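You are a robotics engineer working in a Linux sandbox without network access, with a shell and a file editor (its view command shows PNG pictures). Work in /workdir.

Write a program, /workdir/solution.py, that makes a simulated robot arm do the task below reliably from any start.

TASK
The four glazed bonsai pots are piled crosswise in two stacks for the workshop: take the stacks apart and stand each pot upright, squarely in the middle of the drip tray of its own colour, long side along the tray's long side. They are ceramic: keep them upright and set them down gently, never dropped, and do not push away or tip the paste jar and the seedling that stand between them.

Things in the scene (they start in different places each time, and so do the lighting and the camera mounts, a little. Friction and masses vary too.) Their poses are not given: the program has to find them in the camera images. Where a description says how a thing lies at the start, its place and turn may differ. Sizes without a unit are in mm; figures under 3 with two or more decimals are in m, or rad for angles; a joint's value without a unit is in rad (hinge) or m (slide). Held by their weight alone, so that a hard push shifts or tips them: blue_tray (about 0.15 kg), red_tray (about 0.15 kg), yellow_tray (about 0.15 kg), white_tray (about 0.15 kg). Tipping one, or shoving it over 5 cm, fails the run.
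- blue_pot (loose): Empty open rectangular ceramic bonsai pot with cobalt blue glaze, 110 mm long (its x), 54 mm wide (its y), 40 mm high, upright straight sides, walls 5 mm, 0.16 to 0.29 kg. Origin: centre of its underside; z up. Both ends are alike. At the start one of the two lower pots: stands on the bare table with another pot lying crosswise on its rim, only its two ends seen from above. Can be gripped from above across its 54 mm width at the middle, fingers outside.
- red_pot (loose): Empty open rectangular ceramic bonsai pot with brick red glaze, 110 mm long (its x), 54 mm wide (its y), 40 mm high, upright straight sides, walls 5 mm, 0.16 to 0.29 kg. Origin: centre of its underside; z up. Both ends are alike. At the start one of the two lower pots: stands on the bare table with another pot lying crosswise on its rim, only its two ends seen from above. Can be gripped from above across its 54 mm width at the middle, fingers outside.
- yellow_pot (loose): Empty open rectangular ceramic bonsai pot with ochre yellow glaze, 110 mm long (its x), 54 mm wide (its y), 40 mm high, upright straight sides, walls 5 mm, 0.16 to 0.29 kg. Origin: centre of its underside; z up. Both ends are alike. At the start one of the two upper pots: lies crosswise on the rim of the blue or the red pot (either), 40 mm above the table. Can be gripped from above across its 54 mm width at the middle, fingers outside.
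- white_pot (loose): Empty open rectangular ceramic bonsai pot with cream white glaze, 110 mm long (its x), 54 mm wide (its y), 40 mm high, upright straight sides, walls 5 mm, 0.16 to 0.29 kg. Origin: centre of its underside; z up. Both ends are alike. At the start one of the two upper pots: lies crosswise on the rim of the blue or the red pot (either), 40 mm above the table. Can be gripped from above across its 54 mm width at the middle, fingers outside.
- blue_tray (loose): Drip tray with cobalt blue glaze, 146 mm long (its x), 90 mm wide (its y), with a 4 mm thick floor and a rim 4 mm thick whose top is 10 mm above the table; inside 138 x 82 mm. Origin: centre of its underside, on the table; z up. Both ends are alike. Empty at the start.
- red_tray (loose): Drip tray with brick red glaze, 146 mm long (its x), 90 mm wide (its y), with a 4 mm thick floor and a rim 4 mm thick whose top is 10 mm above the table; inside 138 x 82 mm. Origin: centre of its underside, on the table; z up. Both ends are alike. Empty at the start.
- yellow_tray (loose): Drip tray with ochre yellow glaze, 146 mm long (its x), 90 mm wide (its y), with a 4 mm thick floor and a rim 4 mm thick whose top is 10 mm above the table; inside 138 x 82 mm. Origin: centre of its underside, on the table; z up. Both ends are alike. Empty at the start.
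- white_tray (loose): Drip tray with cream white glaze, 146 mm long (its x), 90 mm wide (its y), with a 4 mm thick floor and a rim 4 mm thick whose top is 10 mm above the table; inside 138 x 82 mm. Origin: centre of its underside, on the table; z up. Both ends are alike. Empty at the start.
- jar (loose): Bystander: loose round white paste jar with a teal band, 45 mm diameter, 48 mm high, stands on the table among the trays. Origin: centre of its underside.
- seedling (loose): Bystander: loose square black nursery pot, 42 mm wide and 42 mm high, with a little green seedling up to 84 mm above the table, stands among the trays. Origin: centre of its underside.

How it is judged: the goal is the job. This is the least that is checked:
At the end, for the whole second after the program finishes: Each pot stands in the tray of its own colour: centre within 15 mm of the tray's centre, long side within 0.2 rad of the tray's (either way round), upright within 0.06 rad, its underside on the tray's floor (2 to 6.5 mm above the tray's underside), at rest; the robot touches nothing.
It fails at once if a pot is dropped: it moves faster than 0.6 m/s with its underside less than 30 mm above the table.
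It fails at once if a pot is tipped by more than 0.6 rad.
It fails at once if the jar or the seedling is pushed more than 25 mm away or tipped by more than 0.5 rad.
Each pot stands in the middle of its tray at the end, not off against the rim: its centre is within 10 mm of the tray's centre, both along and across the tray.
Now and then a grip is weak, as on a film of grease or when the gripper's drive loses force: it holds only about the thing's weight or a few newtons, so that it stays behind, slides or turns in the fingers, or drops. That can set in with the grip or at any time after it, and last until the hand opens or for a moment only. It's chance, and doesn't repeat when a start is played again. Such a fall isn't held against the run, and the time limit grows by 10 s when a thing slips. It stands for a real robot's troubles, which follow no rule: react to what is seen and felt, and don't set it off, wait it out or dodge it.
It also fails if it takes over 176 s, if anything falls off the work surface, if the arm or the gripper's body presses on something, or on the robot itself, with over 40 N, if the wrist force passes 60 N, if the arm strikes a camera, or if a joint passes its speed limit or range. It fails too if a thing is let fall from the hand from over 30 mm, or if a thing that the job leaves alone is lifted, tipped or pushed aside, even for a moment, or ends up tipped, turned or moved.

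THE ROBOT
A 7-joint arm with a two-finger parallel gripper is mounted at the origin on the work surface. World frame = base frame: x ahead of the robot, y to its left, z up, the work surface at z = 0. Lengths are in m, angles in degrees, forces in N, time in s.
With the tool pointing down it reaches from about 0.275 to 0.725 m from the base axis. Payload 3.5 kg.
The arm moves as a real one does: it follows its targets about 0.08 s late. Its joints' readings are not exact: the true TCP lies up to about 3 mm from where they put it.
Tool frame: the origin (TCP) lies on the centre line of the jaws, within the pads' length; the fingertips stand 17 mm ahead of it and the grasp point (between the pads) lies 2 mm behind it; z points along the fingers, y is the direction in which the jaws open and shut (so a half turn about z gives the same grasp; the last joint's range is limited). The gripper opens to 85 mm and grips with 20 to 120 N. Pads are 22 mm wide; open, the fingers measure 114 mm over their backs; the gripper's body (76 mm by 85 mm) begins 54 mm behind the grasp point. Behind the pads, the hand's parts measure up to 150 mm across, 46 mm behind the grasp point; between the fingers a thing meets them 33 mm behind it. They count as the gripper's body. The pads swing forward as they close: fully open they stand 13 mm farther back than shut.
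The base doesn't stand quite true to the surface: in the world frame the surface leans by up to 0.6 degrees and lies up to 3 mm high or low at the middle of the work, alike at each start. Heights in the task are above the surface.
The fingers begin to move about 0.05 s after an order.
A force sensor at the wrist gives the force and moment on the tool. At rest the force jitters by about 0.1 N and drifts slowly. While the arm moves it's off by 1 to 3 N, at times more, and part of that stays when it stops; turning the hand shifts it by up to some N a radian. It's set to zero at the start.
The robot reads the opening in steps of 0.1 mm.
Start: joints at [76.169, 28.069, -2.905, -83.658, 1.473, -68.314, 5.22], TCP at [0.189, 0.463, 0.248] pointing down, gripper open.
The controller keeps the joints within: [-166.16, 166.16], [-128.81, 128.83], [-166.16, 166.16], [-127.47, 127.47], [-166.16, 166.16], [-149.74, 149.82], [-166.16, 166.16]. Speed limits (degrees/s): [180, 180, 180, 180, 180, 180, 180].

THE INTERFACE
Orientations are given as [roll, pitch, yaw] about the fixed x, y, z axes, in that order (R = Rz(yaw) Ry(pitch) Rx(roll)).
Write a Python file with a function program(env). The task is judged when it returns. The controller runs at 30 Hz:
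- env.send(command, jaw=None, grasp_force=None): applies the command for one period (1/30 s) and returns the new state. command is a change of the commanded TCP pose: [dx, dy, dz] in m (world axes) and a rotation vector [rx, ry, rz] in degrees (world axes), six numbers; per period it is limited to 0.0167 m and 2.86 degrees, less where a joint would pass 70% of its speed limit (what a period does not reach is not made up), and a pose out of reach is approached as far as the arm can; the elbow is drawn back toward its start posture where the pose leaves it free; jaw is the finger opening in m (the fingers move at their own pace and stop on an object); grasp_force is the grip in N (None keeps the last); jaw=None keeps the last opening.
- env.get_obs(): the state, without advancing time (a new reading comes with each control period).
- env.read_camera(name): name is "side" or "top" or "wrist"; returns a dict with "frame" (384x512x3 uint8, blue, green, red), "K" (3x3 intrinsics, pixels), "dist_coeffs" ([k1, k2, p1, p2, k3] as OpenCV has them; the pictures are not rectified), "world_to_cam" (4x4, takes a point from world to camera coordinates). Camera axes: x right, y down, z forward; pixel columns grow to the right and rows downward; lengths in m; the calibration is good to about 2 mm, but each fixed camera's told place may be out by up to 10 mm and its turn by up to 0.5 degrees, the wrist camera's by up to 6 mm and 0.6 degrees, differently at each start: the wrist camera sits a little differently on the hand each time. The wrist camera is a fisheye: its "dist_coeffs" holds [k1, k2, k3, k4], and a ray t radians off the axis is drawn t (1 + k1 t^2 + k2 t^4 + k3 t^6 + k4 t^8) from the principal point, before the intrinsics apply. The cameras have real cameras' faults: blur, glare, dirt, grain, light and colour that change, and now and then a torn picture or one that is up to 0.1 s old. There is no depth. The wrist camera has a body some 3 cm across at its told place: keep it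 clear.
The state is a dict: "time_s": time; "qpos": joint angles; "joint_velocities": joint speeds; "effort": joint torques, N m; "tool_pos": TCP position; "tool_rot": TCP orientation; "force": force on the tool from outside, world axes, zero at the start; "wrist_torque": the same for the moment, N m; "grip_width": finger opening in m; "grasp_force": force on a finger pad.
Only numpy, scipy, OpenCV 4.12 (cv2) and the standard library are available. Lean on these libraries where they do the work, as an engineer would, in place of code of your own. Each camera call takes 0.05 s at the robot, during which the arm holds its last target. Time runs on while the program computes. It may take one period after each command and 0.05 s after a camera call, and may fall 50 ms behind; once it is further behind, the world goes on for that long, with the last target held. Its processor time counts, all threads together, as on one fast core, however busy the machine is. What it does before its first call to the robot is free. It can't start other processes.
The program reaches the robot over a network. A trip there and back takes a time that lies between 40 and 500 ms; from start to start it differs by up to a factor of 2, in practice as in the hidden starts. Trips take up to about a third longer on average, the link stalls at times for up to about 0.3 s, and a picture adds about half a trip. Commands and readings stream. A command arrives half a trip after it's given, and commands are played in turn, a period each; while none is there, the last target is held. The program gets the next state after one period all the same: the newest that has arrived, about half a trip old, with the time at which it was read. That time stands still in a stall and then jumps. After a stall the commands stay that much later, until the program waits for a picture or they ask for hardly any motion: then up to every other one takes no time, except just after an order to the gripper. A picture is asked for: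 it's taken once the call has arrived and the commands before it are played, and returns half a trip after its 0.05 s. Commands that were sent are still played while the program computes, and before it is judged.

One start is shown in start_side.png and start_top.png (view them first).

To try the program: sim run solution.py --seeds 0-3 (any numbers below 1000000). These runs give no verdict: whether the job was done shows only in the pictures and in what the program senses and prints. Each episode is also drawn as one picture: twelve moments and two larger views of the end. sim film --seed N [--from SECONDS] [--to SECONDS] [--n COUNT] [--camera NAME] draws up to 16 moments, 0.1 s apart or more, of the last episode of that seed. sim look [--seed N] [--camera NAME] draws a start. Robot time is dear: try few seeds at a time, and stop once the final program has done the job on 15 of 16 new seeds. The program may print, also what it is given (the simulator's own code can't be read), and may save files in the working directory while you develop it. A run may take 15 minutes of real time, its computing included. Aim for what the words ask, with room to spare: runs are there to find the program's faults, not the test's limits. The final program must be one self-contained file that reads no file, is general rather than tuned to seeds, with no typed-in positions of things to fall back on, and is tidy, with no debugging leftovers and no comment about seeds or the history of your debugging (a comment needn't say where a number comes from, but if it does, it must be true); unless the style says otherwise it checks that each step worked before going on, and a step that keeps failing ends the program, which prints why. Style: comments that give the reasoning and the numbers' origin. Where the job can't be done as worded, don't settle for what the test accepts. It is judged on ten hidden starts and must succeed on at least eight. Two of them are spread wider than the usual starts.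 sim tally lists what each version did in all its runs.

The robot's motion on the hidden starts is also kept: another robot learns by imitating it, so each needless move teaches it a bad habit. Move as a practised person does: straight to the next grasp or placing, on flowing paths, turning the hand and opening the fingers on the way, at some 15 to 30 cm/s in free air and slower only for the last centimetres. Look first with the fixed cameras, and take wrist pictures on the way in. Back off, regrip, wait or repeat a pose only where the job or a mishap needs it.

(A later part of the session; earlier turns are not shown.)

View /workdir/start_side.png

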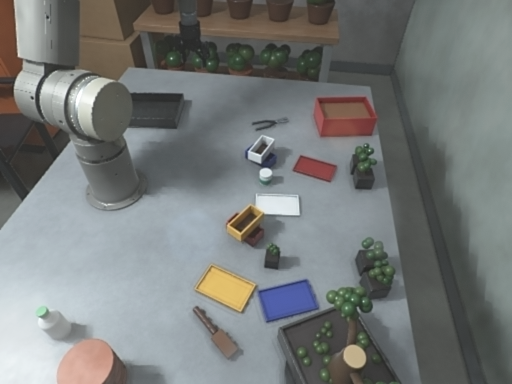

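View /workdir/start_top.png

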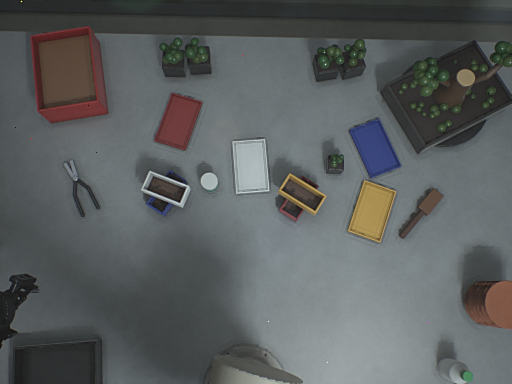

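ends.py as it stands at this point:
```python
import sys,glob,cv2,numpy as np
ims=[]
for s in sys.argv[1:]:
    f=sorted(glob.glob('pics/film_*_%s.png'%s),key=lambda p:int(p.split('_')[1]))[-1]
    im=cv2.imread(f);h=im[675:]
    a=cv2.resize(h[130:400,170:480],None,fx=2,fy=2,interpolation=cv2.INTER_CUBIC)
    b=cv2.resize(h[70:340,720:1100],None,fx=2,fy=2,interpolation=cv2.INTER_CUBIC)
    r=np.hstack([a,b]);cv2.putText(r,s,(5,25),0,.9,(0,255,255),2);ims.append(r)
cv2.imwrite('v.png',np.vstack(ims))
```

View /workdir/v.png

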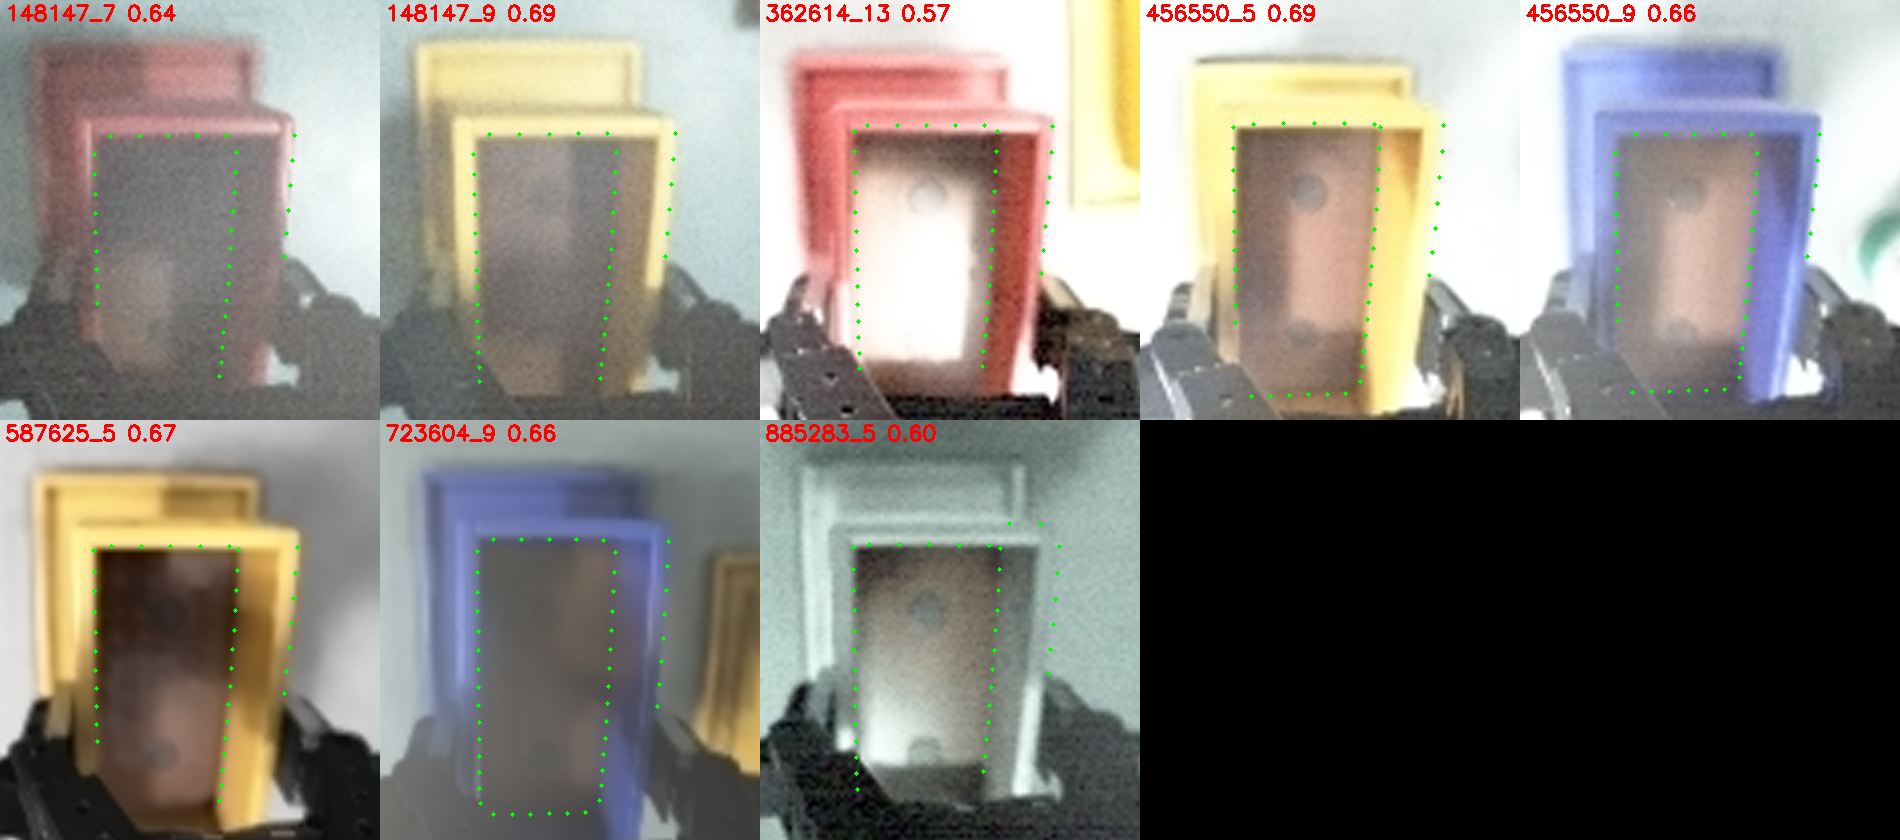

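```bash
cd /workdir && cat > inj2.py <<'E'

_sh=Job.see_held;_k=[]
def _sh2(j,p):
    if p not in _k:_k.append(p)
    if _k.index(p)==0:return False
    r=_sh(j,p)
    if _k.index(p)==1:j.scene.poses[p]=pose((0,0,.018))@j.scene.poses[p];print(' INJECT false slide')
    return r
Job.see_held=_sh2
E
cat dev.py inj2.py > dev2.py; sim run dev2.py --seeds 204 | grep -v drawn; sim run dev.py --seeds 206,139 | grep -v drawn
```

```text
seed 204: stopped at 10.98 s: the program stopped with an error, or used up its computing time (10.98 s, 0.9 s of it while the program computed)
  peaks (forces smoothed over 0.04 s; joint_speed as a share of its limit): {'wrist_N': 4.92, 'joint_speed': 0.29}
  printed:
    Traceback (most recent call last):
      File "/workdir/dev2.py", line 1234, in program
        job=Job(e);job.run()
                   ~~~~~~~^^
      File "/workdir/dev2.py", line 1190, in run
        self.transfer(pot)
        ~~~~~~~~~~~~~^^^^^
      File "/workdir/dev2.py", line 1154, in transfer
        self.place(pot)
        ~~~~~~~~~~^^^^^
      File "/workdir/dev2.py", line 1123, in place
        if not self.see_held(picture):
               ~~~~~~~~~~~~~^^^^^^^^^
      File "/workdir/dev2.py", line 1256, in _sh2
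        if _k.index(p)==1:j.scene.poses[p]=pose((0,0,.018))@j.scene.poses[p];print(' INJECT false slide')
                                                            ~~~~~~~~~~~~~^^^
    KeyError: <program.Picture object at 0x7f7544b49c70>
     file 1799223448384416054
1 run
seed 206: ran (44.27 s, 0.99 s of it while the program computed)
  peaks (forces smoothed over 0.04 s; joint_speed as a share of its limit): {'wrist_N': 17.42, 'joint_speed': 0.37}
  printed:
     white pot True t=11.7 touch z=[4.0] sd=[0.7] held=[0.2, 27.3, 1.3]
     red pot True t=20.7 touch z=[4.3] sd=[0.7] held=[1.0, 27.6, -1.1]
     yellow pot True t=29.3 touch z=[4.1] sd=[0.7] held=[0.2, 28.0, -2.0]
     blue pot True t=38.6 touch z=[4.1] sd=[0.7] held=[0.5, 27.2, -0.1]
    All four pots stand in their trays.
     T=39.6 pics=13 unloc 0.0 base [-0.1, -2.6, -3.0] wrist [1.4, 2.1, 1.6, 4.5, -6.4, 7.6]
     final [[-0.1, 0.6], [0.4, -2.8], [-0.1, -3.8], [0.5, 1.2]]
     file 1799223462441882459
     AUDIT [([-0.2, 1.4], 0.0, 1.0), ([1.4, -3.4], 0.0, 1.0), ([0.2, -0.2], -0.0, 1.0), ([0.9, 0.5], -0.01, 1.0)]
seed 139: ran (52.93 s, 1.4 s of it while the program computed)
  peaks (forces smoothed over 0.04 s; joint_speed as a share of its limit): {'wrist_N': 11.97, 'joint_speed': 0.38}
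  printed:
     yellow pot True t=15.2 touch z=[4.2] sd=[1.5] held=[-0.8, 37.5, -15.2]
     white pot True t=25.3 touch z=[4.2] sd=[0.6] held=[-0.6, 27.9, 0.0]
     blue pot True t=35.8 touch z=[3.9] sd=[0.7] held=[0.2, 27.5, -1.2]
     red pot True t=47.3 touch z=[5.3] sd=[1.2] held=[1.5, 31.0, 1.9]
    All four pots stand in their trays.
     T=48.3 pics=12 unloc 0.0 base [-0.6, -2.3, -3.1] wrist [3.1, -4.5, 3.1, 1.5, -11.7, -0.1]
     final [[1.1, 1.7], [0.2, -0.8], [-0.3, -0.8], [-0.5, 0.9]]
     file 1799223462552176853
     AUDIT [([2.0, 2.5], -0.0, 1.0), ([1.3, -0.4], -0.01, 0.7), ([0.9, 2.6], 0.01, 0.7), ([2.3, 2.8], -0.02, 0.8)]
2 run
```

```bash
cd /workdir && cat > inj2.py <<'E'

_sh=Job.see_held;_k=[]
def _sh2(j,pic):
    p=j.scene.held
    if p not in _k:_k.append(p)
    if _k.index(p)==0:return False
    r=_sh(j,pic)
    if _k.index(p)==1:j.scene.poses[p]=pose((0,0,.018))@j.scene.poses[p];print(' INJECT false slide')
    return r
Job.see_held=_sh2
E
cat dev.py inj2.py > dev2.py; sim run dev2.py --seeds 204 | grep -v drawn; awk 'length>100{print FNR": "$0}' solution.py
```

```text
seed 204: ran (66.36 s, 1.4 s of it while the program computed)
  peaks (forces smoothed over 0.04 s; joint_speed as a share of its limit): {'wrist_N': 20.0, 'joint_speed': 0.41}
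  printed:
    yellow pot: its place in the fingers does not show, going by touch
     yellow pot True t=17.0 touch z=[4.0] sd=[3.1] held=[0.5, 27.9, 0.2]
     INJECT false slide
     red pot True t=35.4 touch z=[-13.8] sd=[0.7] held=[0.8, 45.7, -0.0]
     white pot True t=47.0 touch z=[3.8] sd=[0.7] held=[0.5, 26.4, 1.5]
     blue pot True t=57.8 touch z=[4.0] sd=[0.7] held=[1.0, 27.7, 0.4]
    All four pots stand in their trays.
    The white pot was felt into place, but no camera could confirm it.
     T=58.8 pics=15 unloc 0.0 base [-0.0, -3.1, -3.2] wrist [2.1, -2.1, 0.1, 3.5, -2.8, 8.9]
     final [[-1.8, 1.5], [-0.7, -0.1], [-0.3, -1.2], [0.1, -0.1]]
     file 1799223526115537739
     AUDIT [([-2.2, 2.0], 0.01, 1.0), ([0.1, 3.5], 0.07, 0.5), ([1.4, -1.0], 0.02, 0.9), ([1.0, 1.2], 0.01, 1.0)]
1 run
```

```bash
cd /workdir && python3 - <<'E'
import pickle,glob,cv2,numpy as np
d=pickle.load(open(glob.glob('data/r_*6115537739.pkl')[0],'rb'))
print([(p['name'],p['k']) for p in d['pics']])
P=d['pics'][-6:]
cv2.imwrite('v.png',cv2.resize(np.vstack([np.hstack([p['frame'] for p in P[i:i+3]]) for i in (0,3)]),None,fx=1.3,fy=1.3))
E
```

View /workdir/v.png

```text
[('wrist', 0), ('top', 0), ('side', 0), ('wrist', 84), ('wrist', 204), ('wrist', 222), ('wrist', 488), ('wrist', 600), ('wrist', 997), ('wrist', 1135), ('wrist', 1332), ('wrist', 1426), ('wrist', 1560), ('top', 1560), ('side', 1560)]
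```

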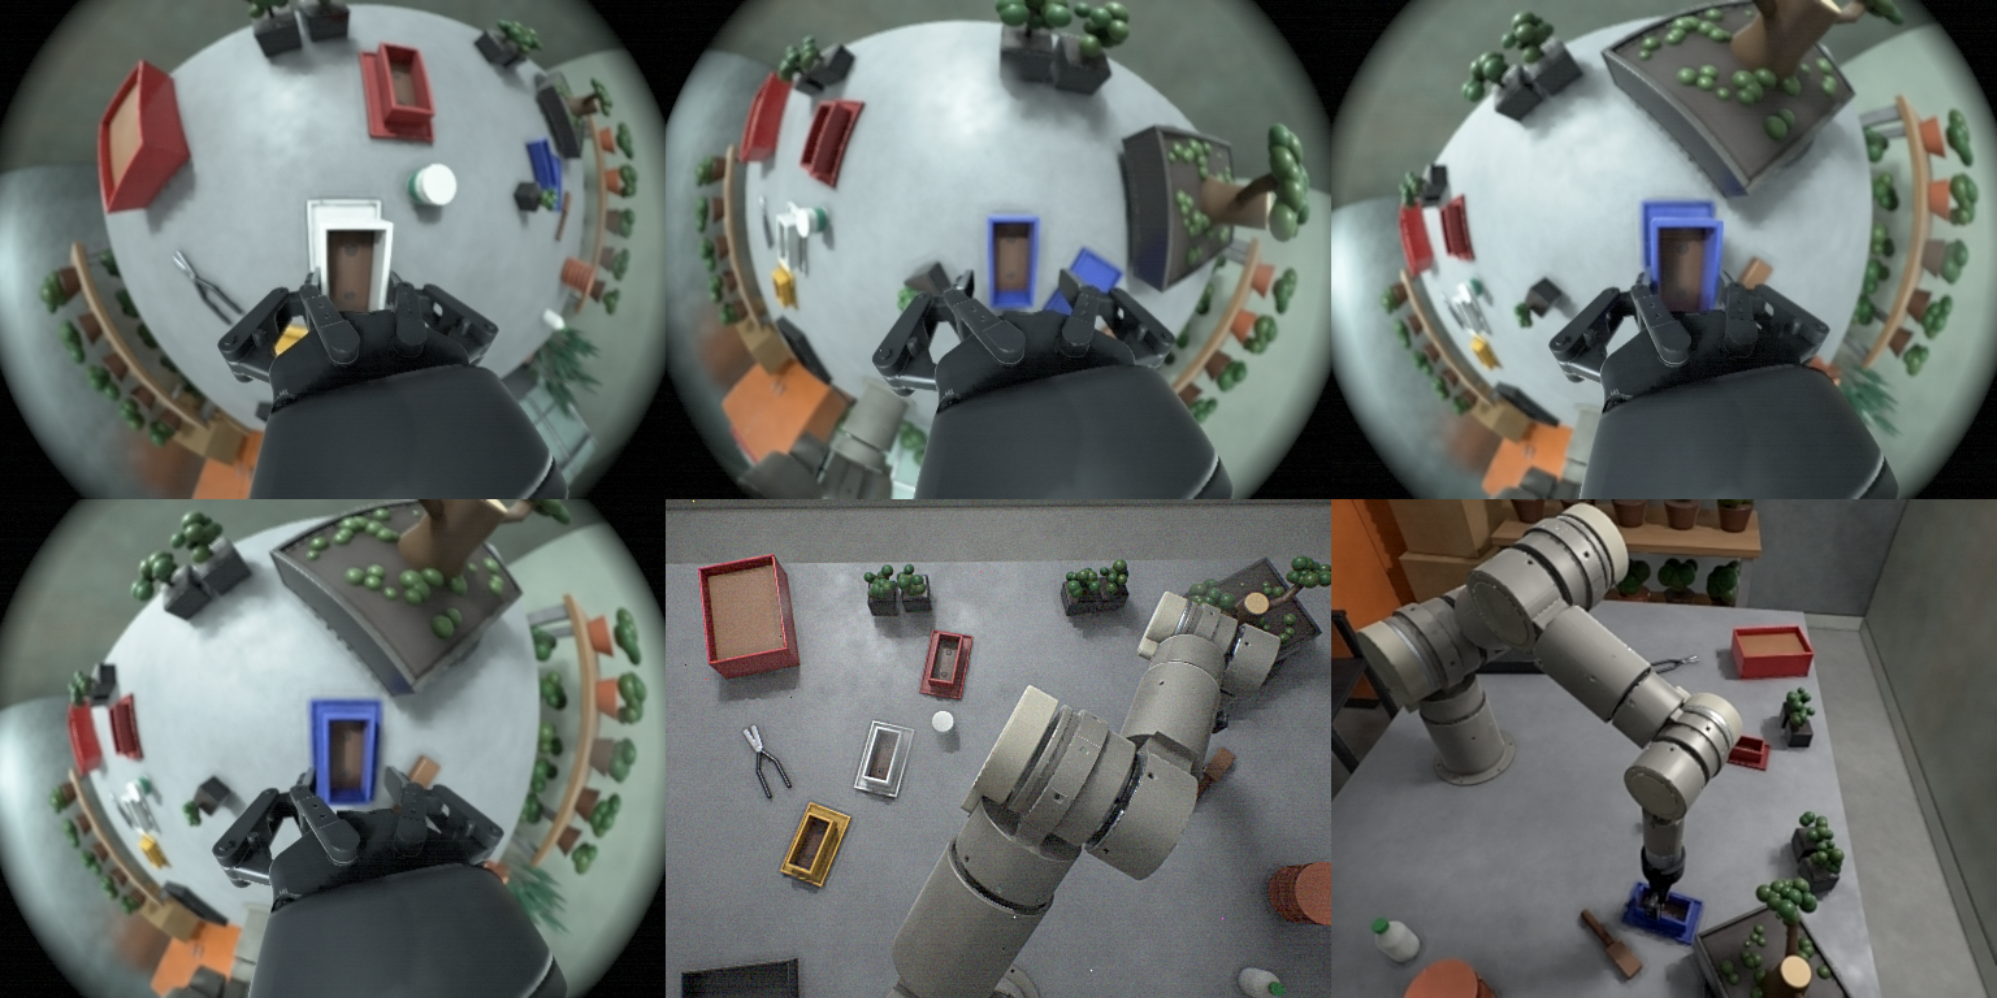

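```bash
cd /workdir && md5sum solution.py; sim run solution.py --seeds 300-307 2>&1 | grep -v drawn | sed 's/(forces smoothed.*limit)//'; python3 ends.py 300 301 302 303; cp v.png v0.png; python3 ends.py 304 305 306 307
```

View /workdir/v0.png

View /workdir/v.png

```text
3e70826319ca3c441dc24ff685315eda  solution.py
seed 300: ran (45.82 s, 1.15 s of it while the program computed)
  peaks : {'wrist_N': 22.01, 'joint_speed': 0.45}
  printed:
    All four pots stand in their trays.
seed 301: ran (56.44 s, 1.18 s of it while the program computed)
  peaks : {'wrist_N': 13.8, 'joint_speed': 0.42}
  printed:
    yellow pot: slipped out of the fingers
    blue pot: slipped out of the fingers
    All four pots stand in their trays.
seed 302: ran (52.02 s, 1.07 s of it while the program computed)
  peaks : {'wrist_N': 12.08, 'joint_speed': 0.33}
  printed:
    All four pots stand in their trays.
seed 303: ran (46.53 s, 1.15 s of it while the program computed)
  peaks : {'wrist_N': 13.9, 'joint_speed': 0.42}
  printed:
    All four pots stand in their trays.
seed 304: ran (47.99 s, 1.06 s of it while the program computed)
  peaks : {'wrist_N': 15.95, 'joint_speed': 0.34}
  printed:
    All four pots stand in their trays.
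seed 305: ran (41.04 s, 1.58 s of it while the program computed)
  peaks : {'wrist_N': 13.91, 'joint_speed': 0.45}
  printed:
    All four pots stand in their trays.
seed 306: ran (45.75 s, 1.31 s of it while the program computed)
  peaks : {'wrist_N': 16.03, 'joint_speed': 0.5}
  printed:
    All four pots stand in their trays.
seed 307: ran (48.73 s, 1.27 s of it while the program computed)
  peaks : {'wrist_N': 19.09, 'joint_speed': 0.47}
  printed:
    yellow pot: slipped out of the fingers
    All four pots stand in their trays.
8 run
```

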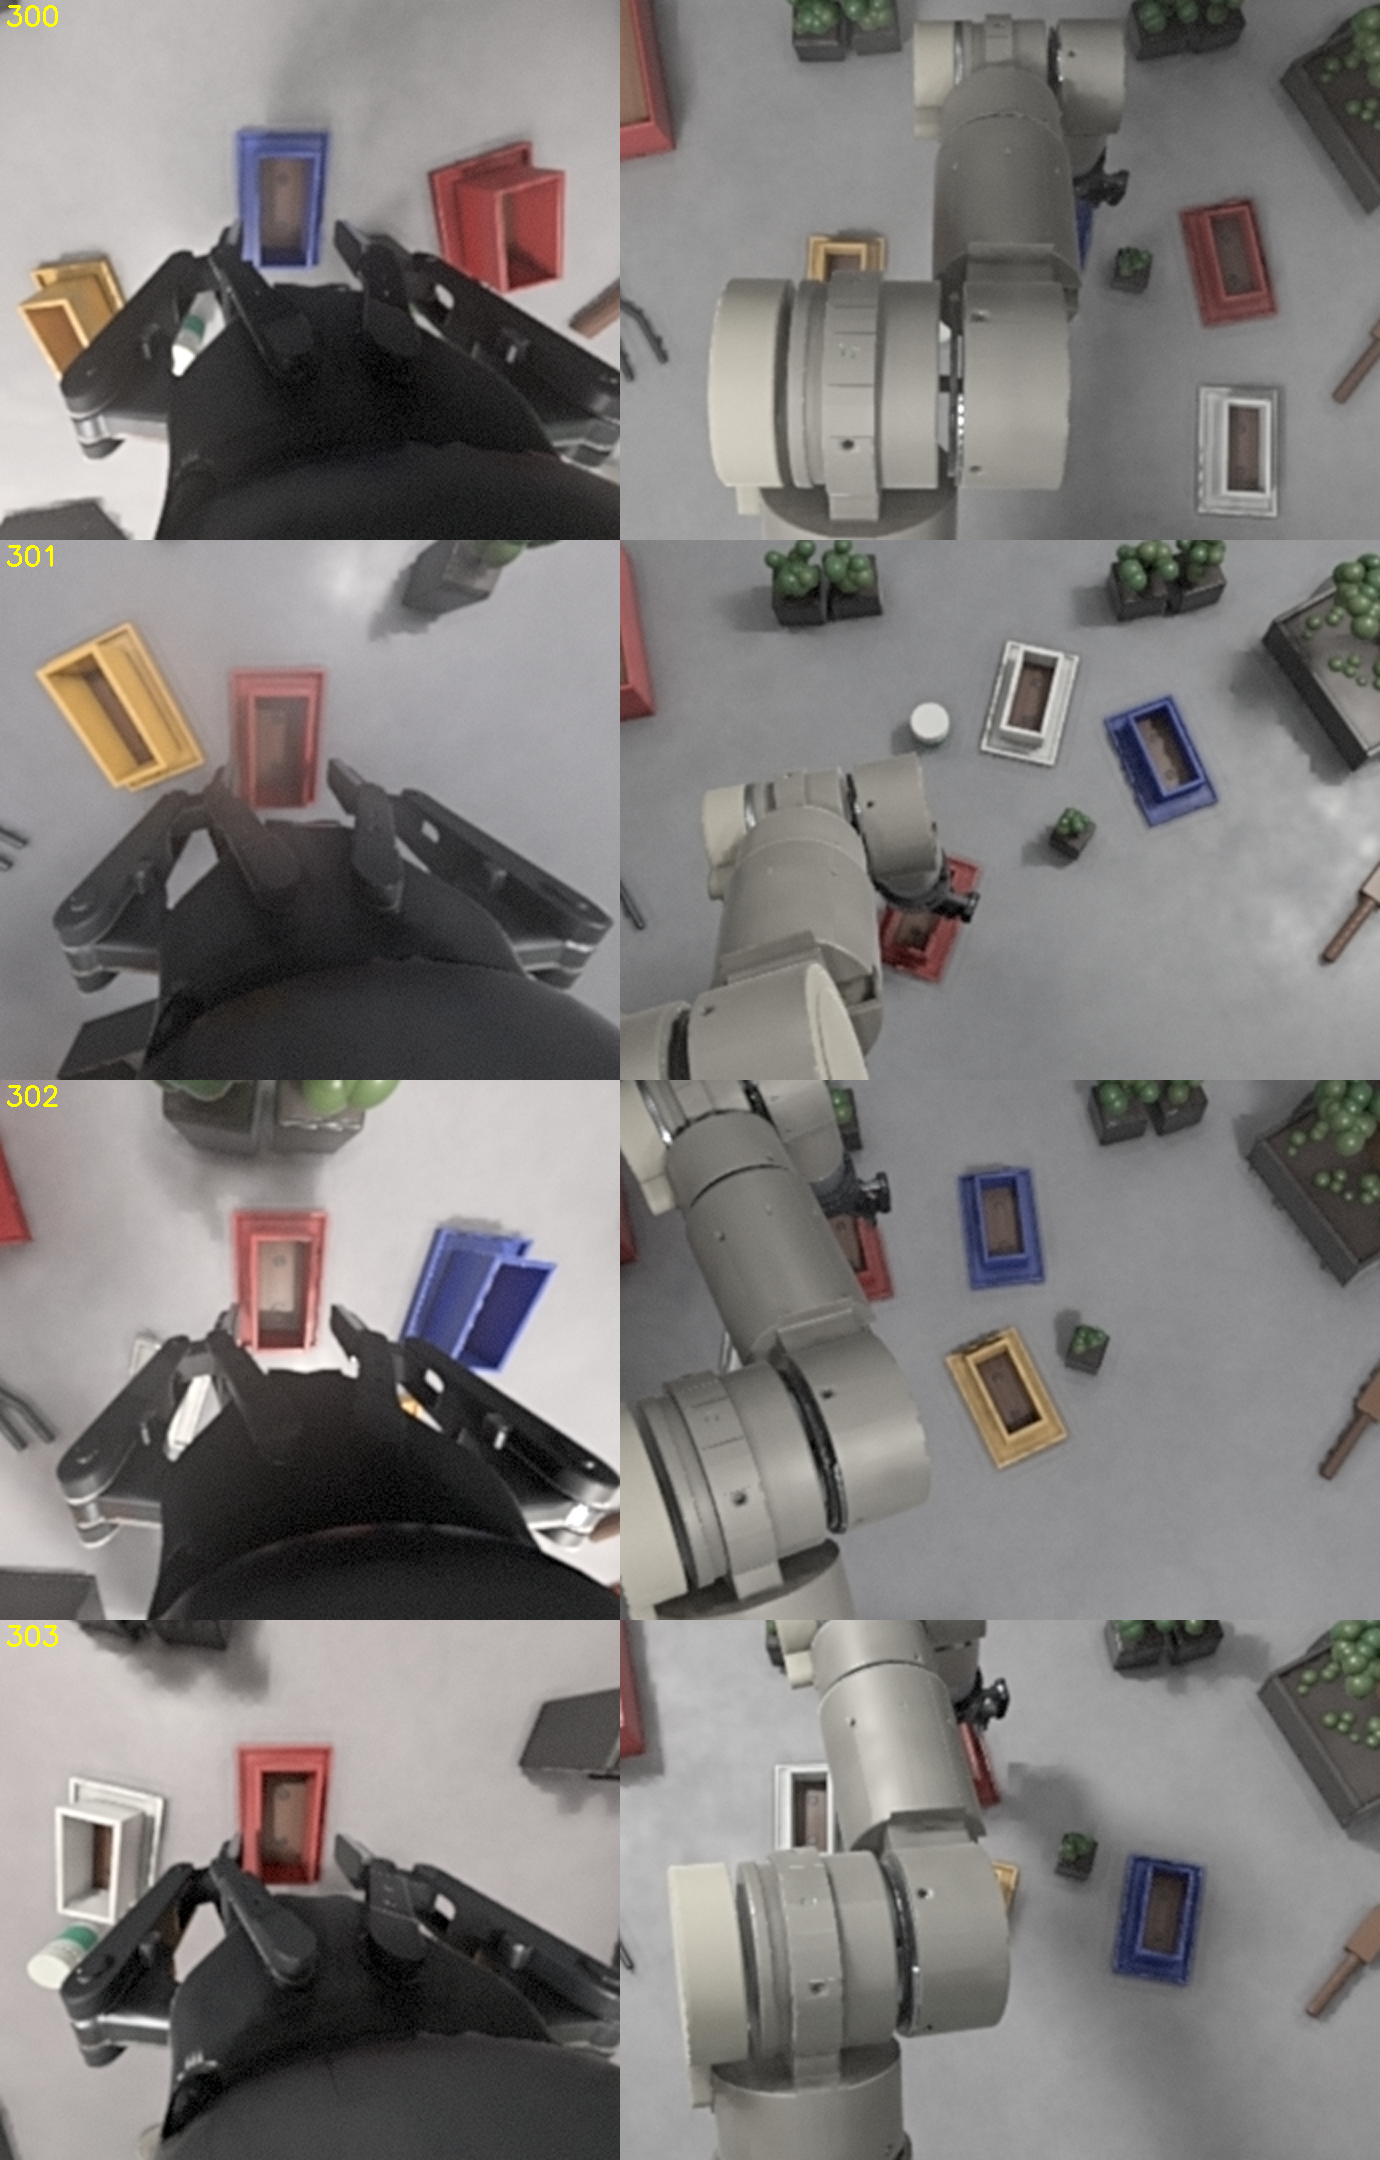

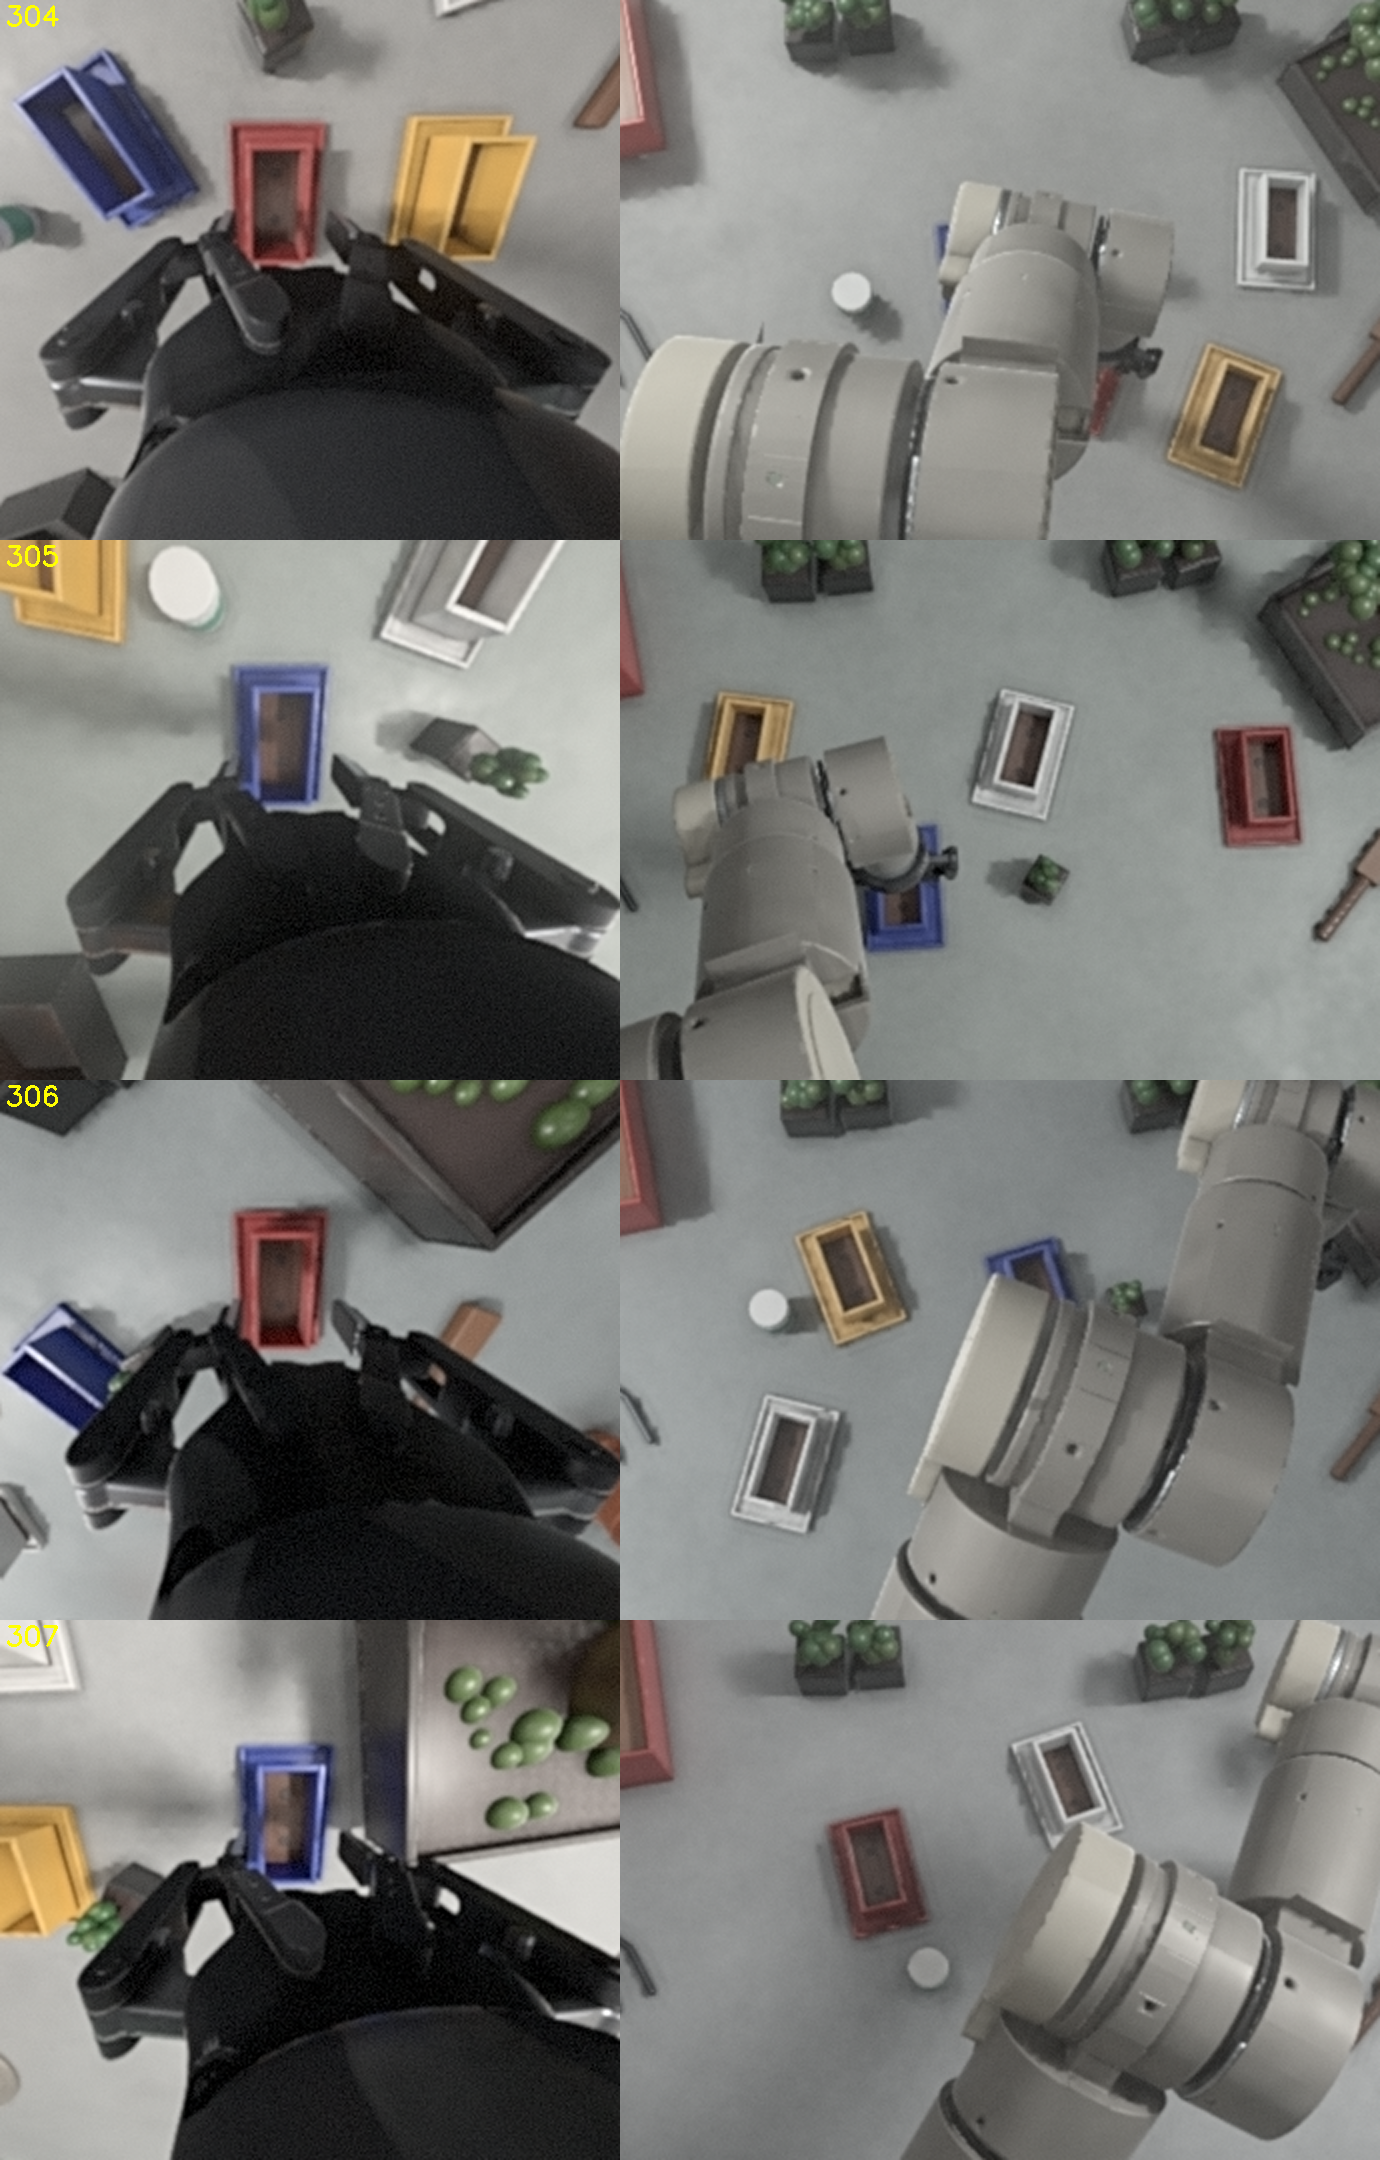

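```bash
cd /workdir && sim run solution.py --seeds 308-315 2>&1 | grep -v drawn | sed 's/(forces smoothed.*limit)//'; python3 ends.py 308 309 310 311; cp v.png v0.png; python3 ends.py 312 313 314 315; sim tally | tail -8
```

View /workdir/v0.png

View /workdir/v.png

```text
seed 308: ran (43.74 s, 0.71 s of it while the program computed)
  peaks : {'wrist_N': 19.7, 'joint_speed': 0.35}
  printed:
    All four pots stand in their trays.
seed 309: ran (42.62 s, 1.18 s of it while the program computed)
  peaks : {'wrist_N': 14.94, 'joint_speed': 0.47}
  printed:
    All four pots stand in their trays.
seed 310: ran (43.49 s, 1.07 s of it while the program computed)
  peaks : {'wrist_N': 13.81, 'joint_speed': 0.45}
  printed:
    All four pots stand in their trays.
seed 311: ran (44.47 s, 0.99 s of it while the program computed)
  peaks : {'wrist_N': 16.78, 'joint_speed': 0.48}
  printed:
    All four pots stand in their trays.
seed 312: ran (49.04 s, 1.32 s of it while the program computed)
  peaks : {'wrist_N': 15.13, 'joint_speed': 0.44}
  printed:
    yellow pot: slipped out of the fingers
    All four pots stand in their trays.
seed 313: ran (49.56 s, 1.32 s of it while the program computed)
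  peaks : {'wrist_N': 25.29, 'joint_speed': 0.37}
  printed:
    blue pot: slipped out of the fingers
    All four pots stand in their trays.
seed 314: ran (39.51 s, 1.23 s of it while the program computed)
  peaks : {'wrist_N': 26.94, 'joint_speed': 0.43}
  printed:
    All four pots stand in their trays.
seed 315: ran (48.38 s, 1.16 s of it while the program computed)
  peaks : {'wrist_N': 11.41, 'joint_speed': 0.49}
  printed:
    blue pot: slipped out of the fingers
    All four pots stand in their trays.
8 run
version 7, dev.py: 8 runs, on seeds 120-127; peak wrist force 61 N, highest fall 0 mm, largest shift of a thing to be left alone 0 mm
version 8, dev.py: 4 runs, on seeds 127,130,139,155; peak wrist force 23 N, highest fall 0 mm, largest shift of a thing to be left alone 0 mm
version 9, solution.py: 10 runs, on seeds 200-209; peak wrist force 21 N, highest fall 7 mm, largest shift of a thing to be left alone 0 mm
version 10, dev2.py: 1 runs, on seeds 206; peak wrist force 16 N, highest fall 0 mm, largest shift of a thing to be left alone 0 mm
version 11, dev2.py: 1 runs, on seeds 204; peak wrist force 5 N, highest fall 0 mm, largest shift of a thing to be left alone 0 mm
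version 12, dev.py: 2 runs, on seeds 139,206; peak wrist force 17 N, highest fall 0 mm, largest shift of a thing to be left alone 0 mm
version 13, dev2.py: 1 runs, on seeds 204; peak wrist force 20 N, highest fall 0 mm, largest shift of a thing to be left alone 0 mm
version 14, solution.py as it stands: 16 runs, on seeds 300-315; peak wrist force 27 N, highest fall 0 mm, largest shift of a thing to be left alone 0 mm
```

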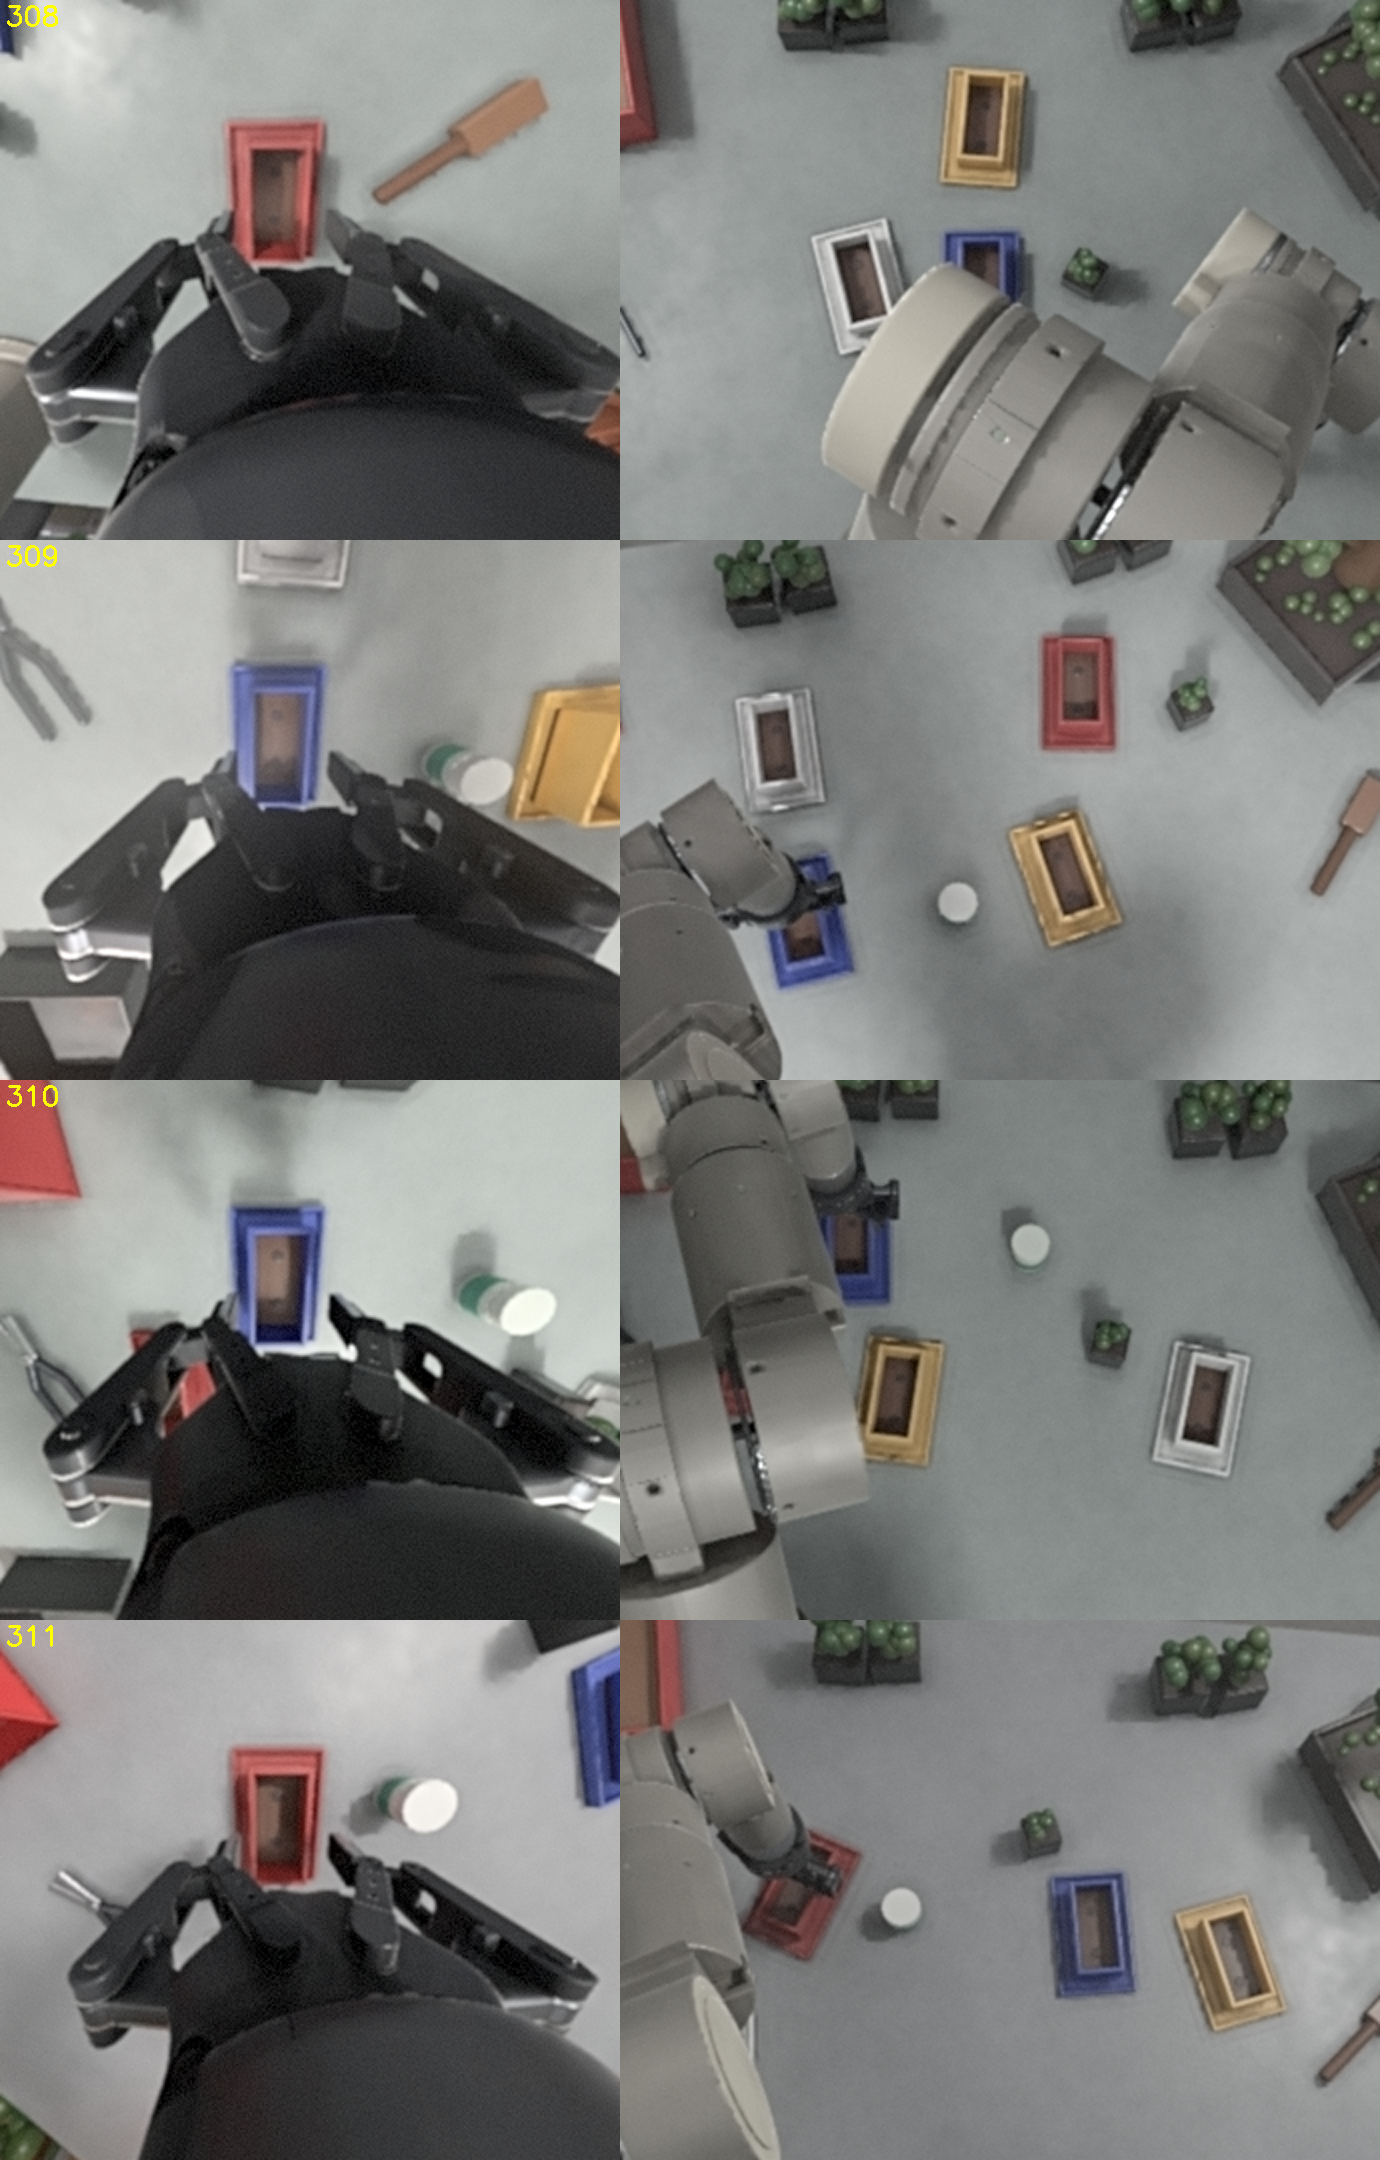

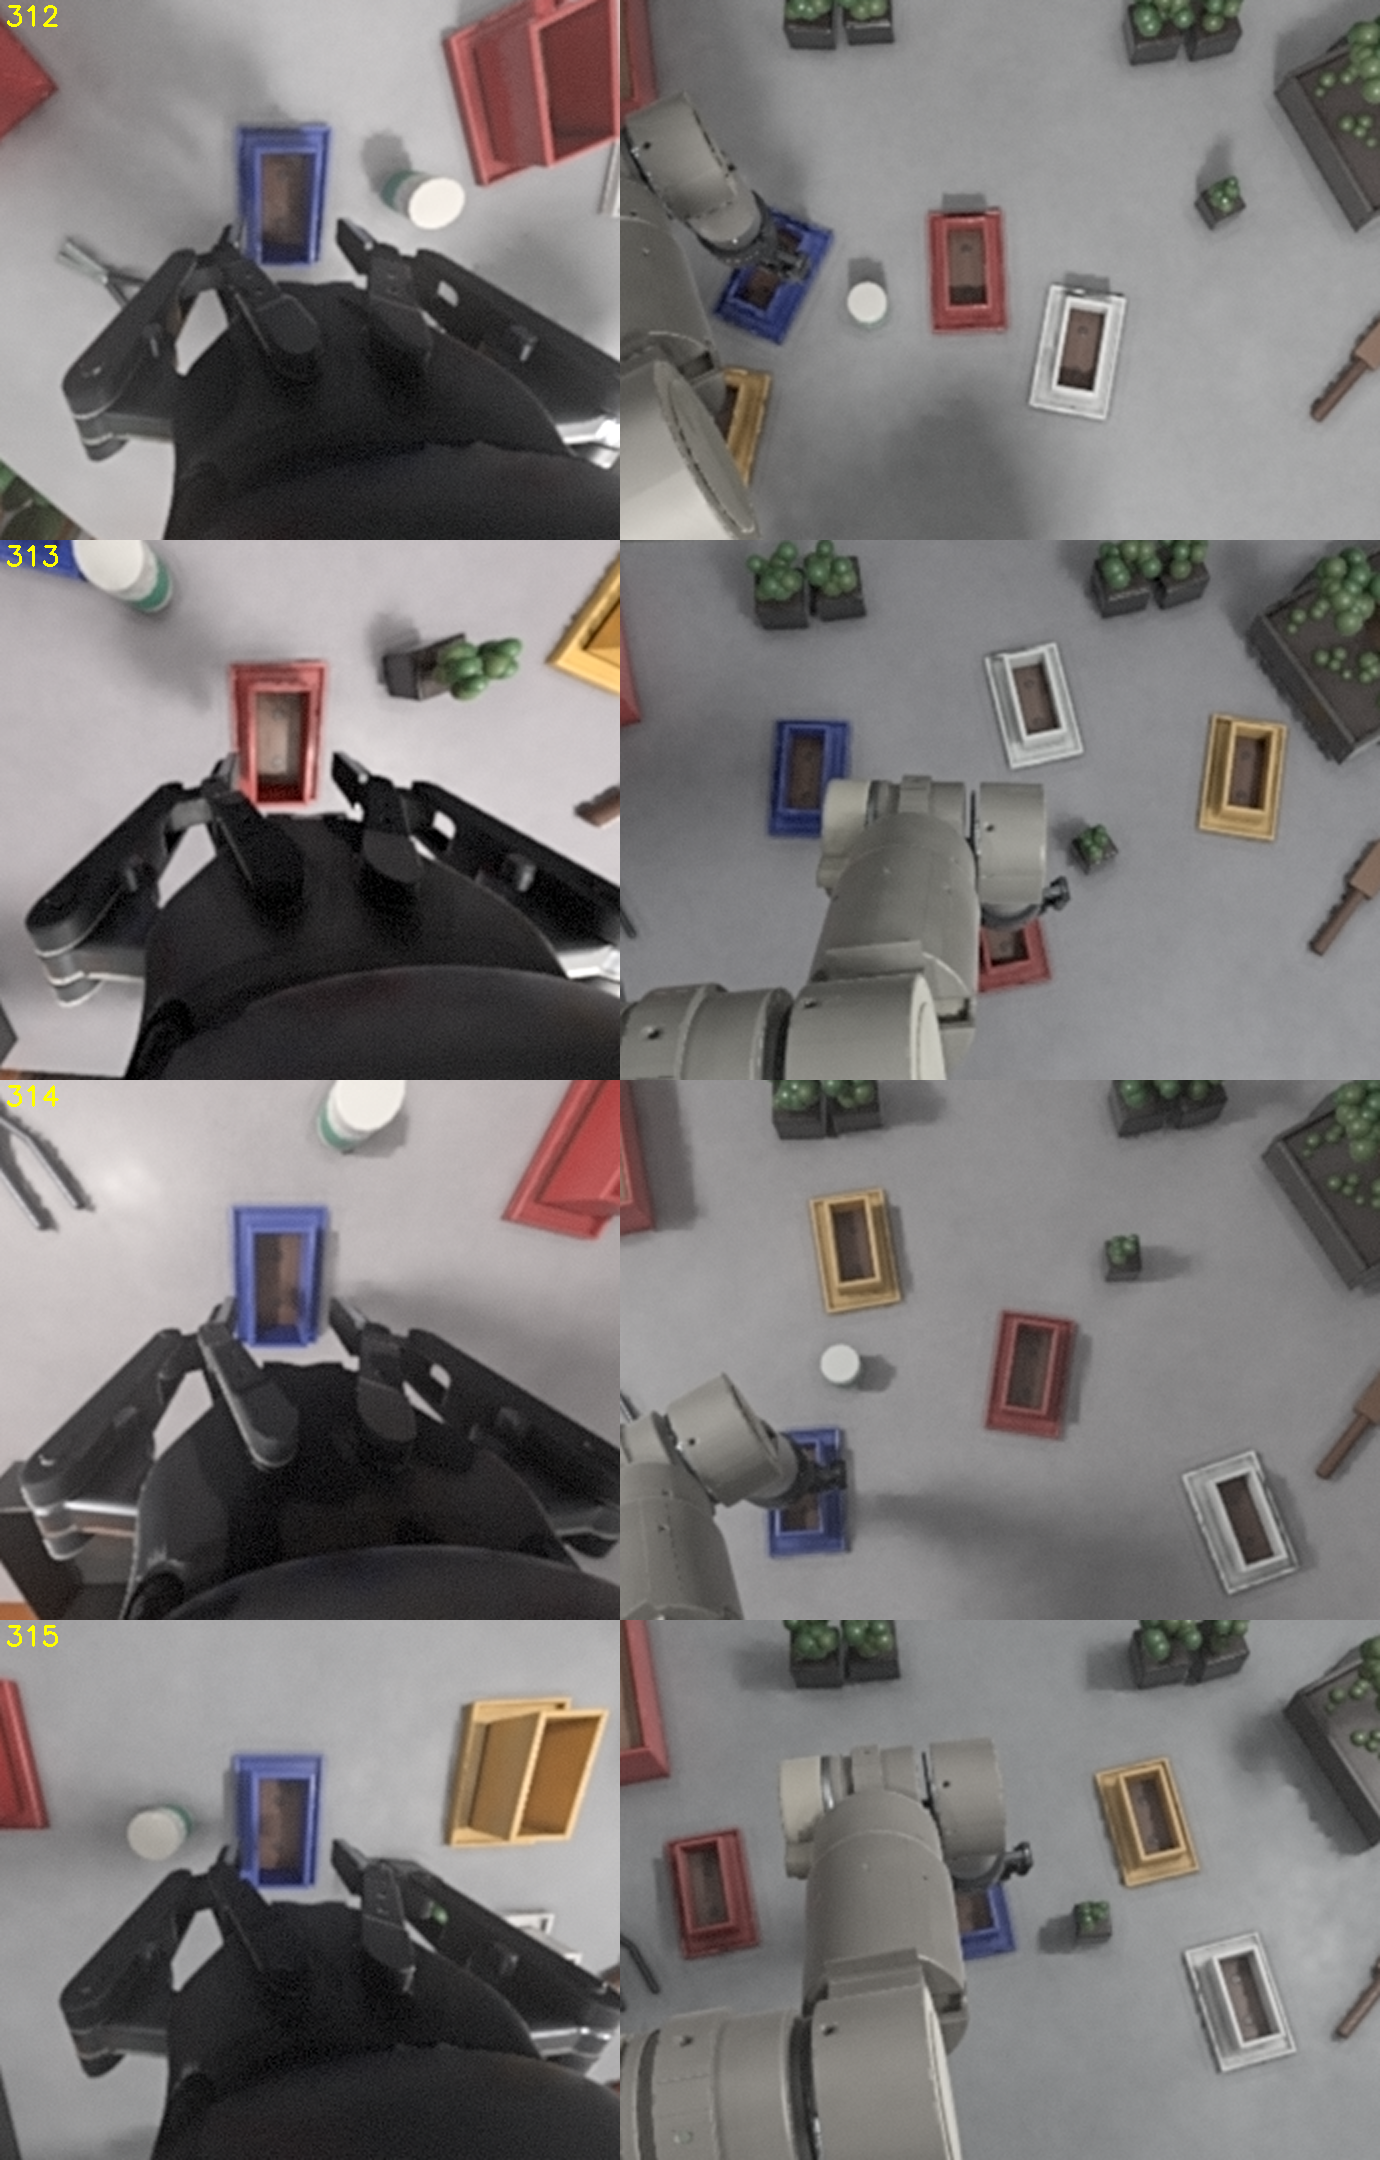

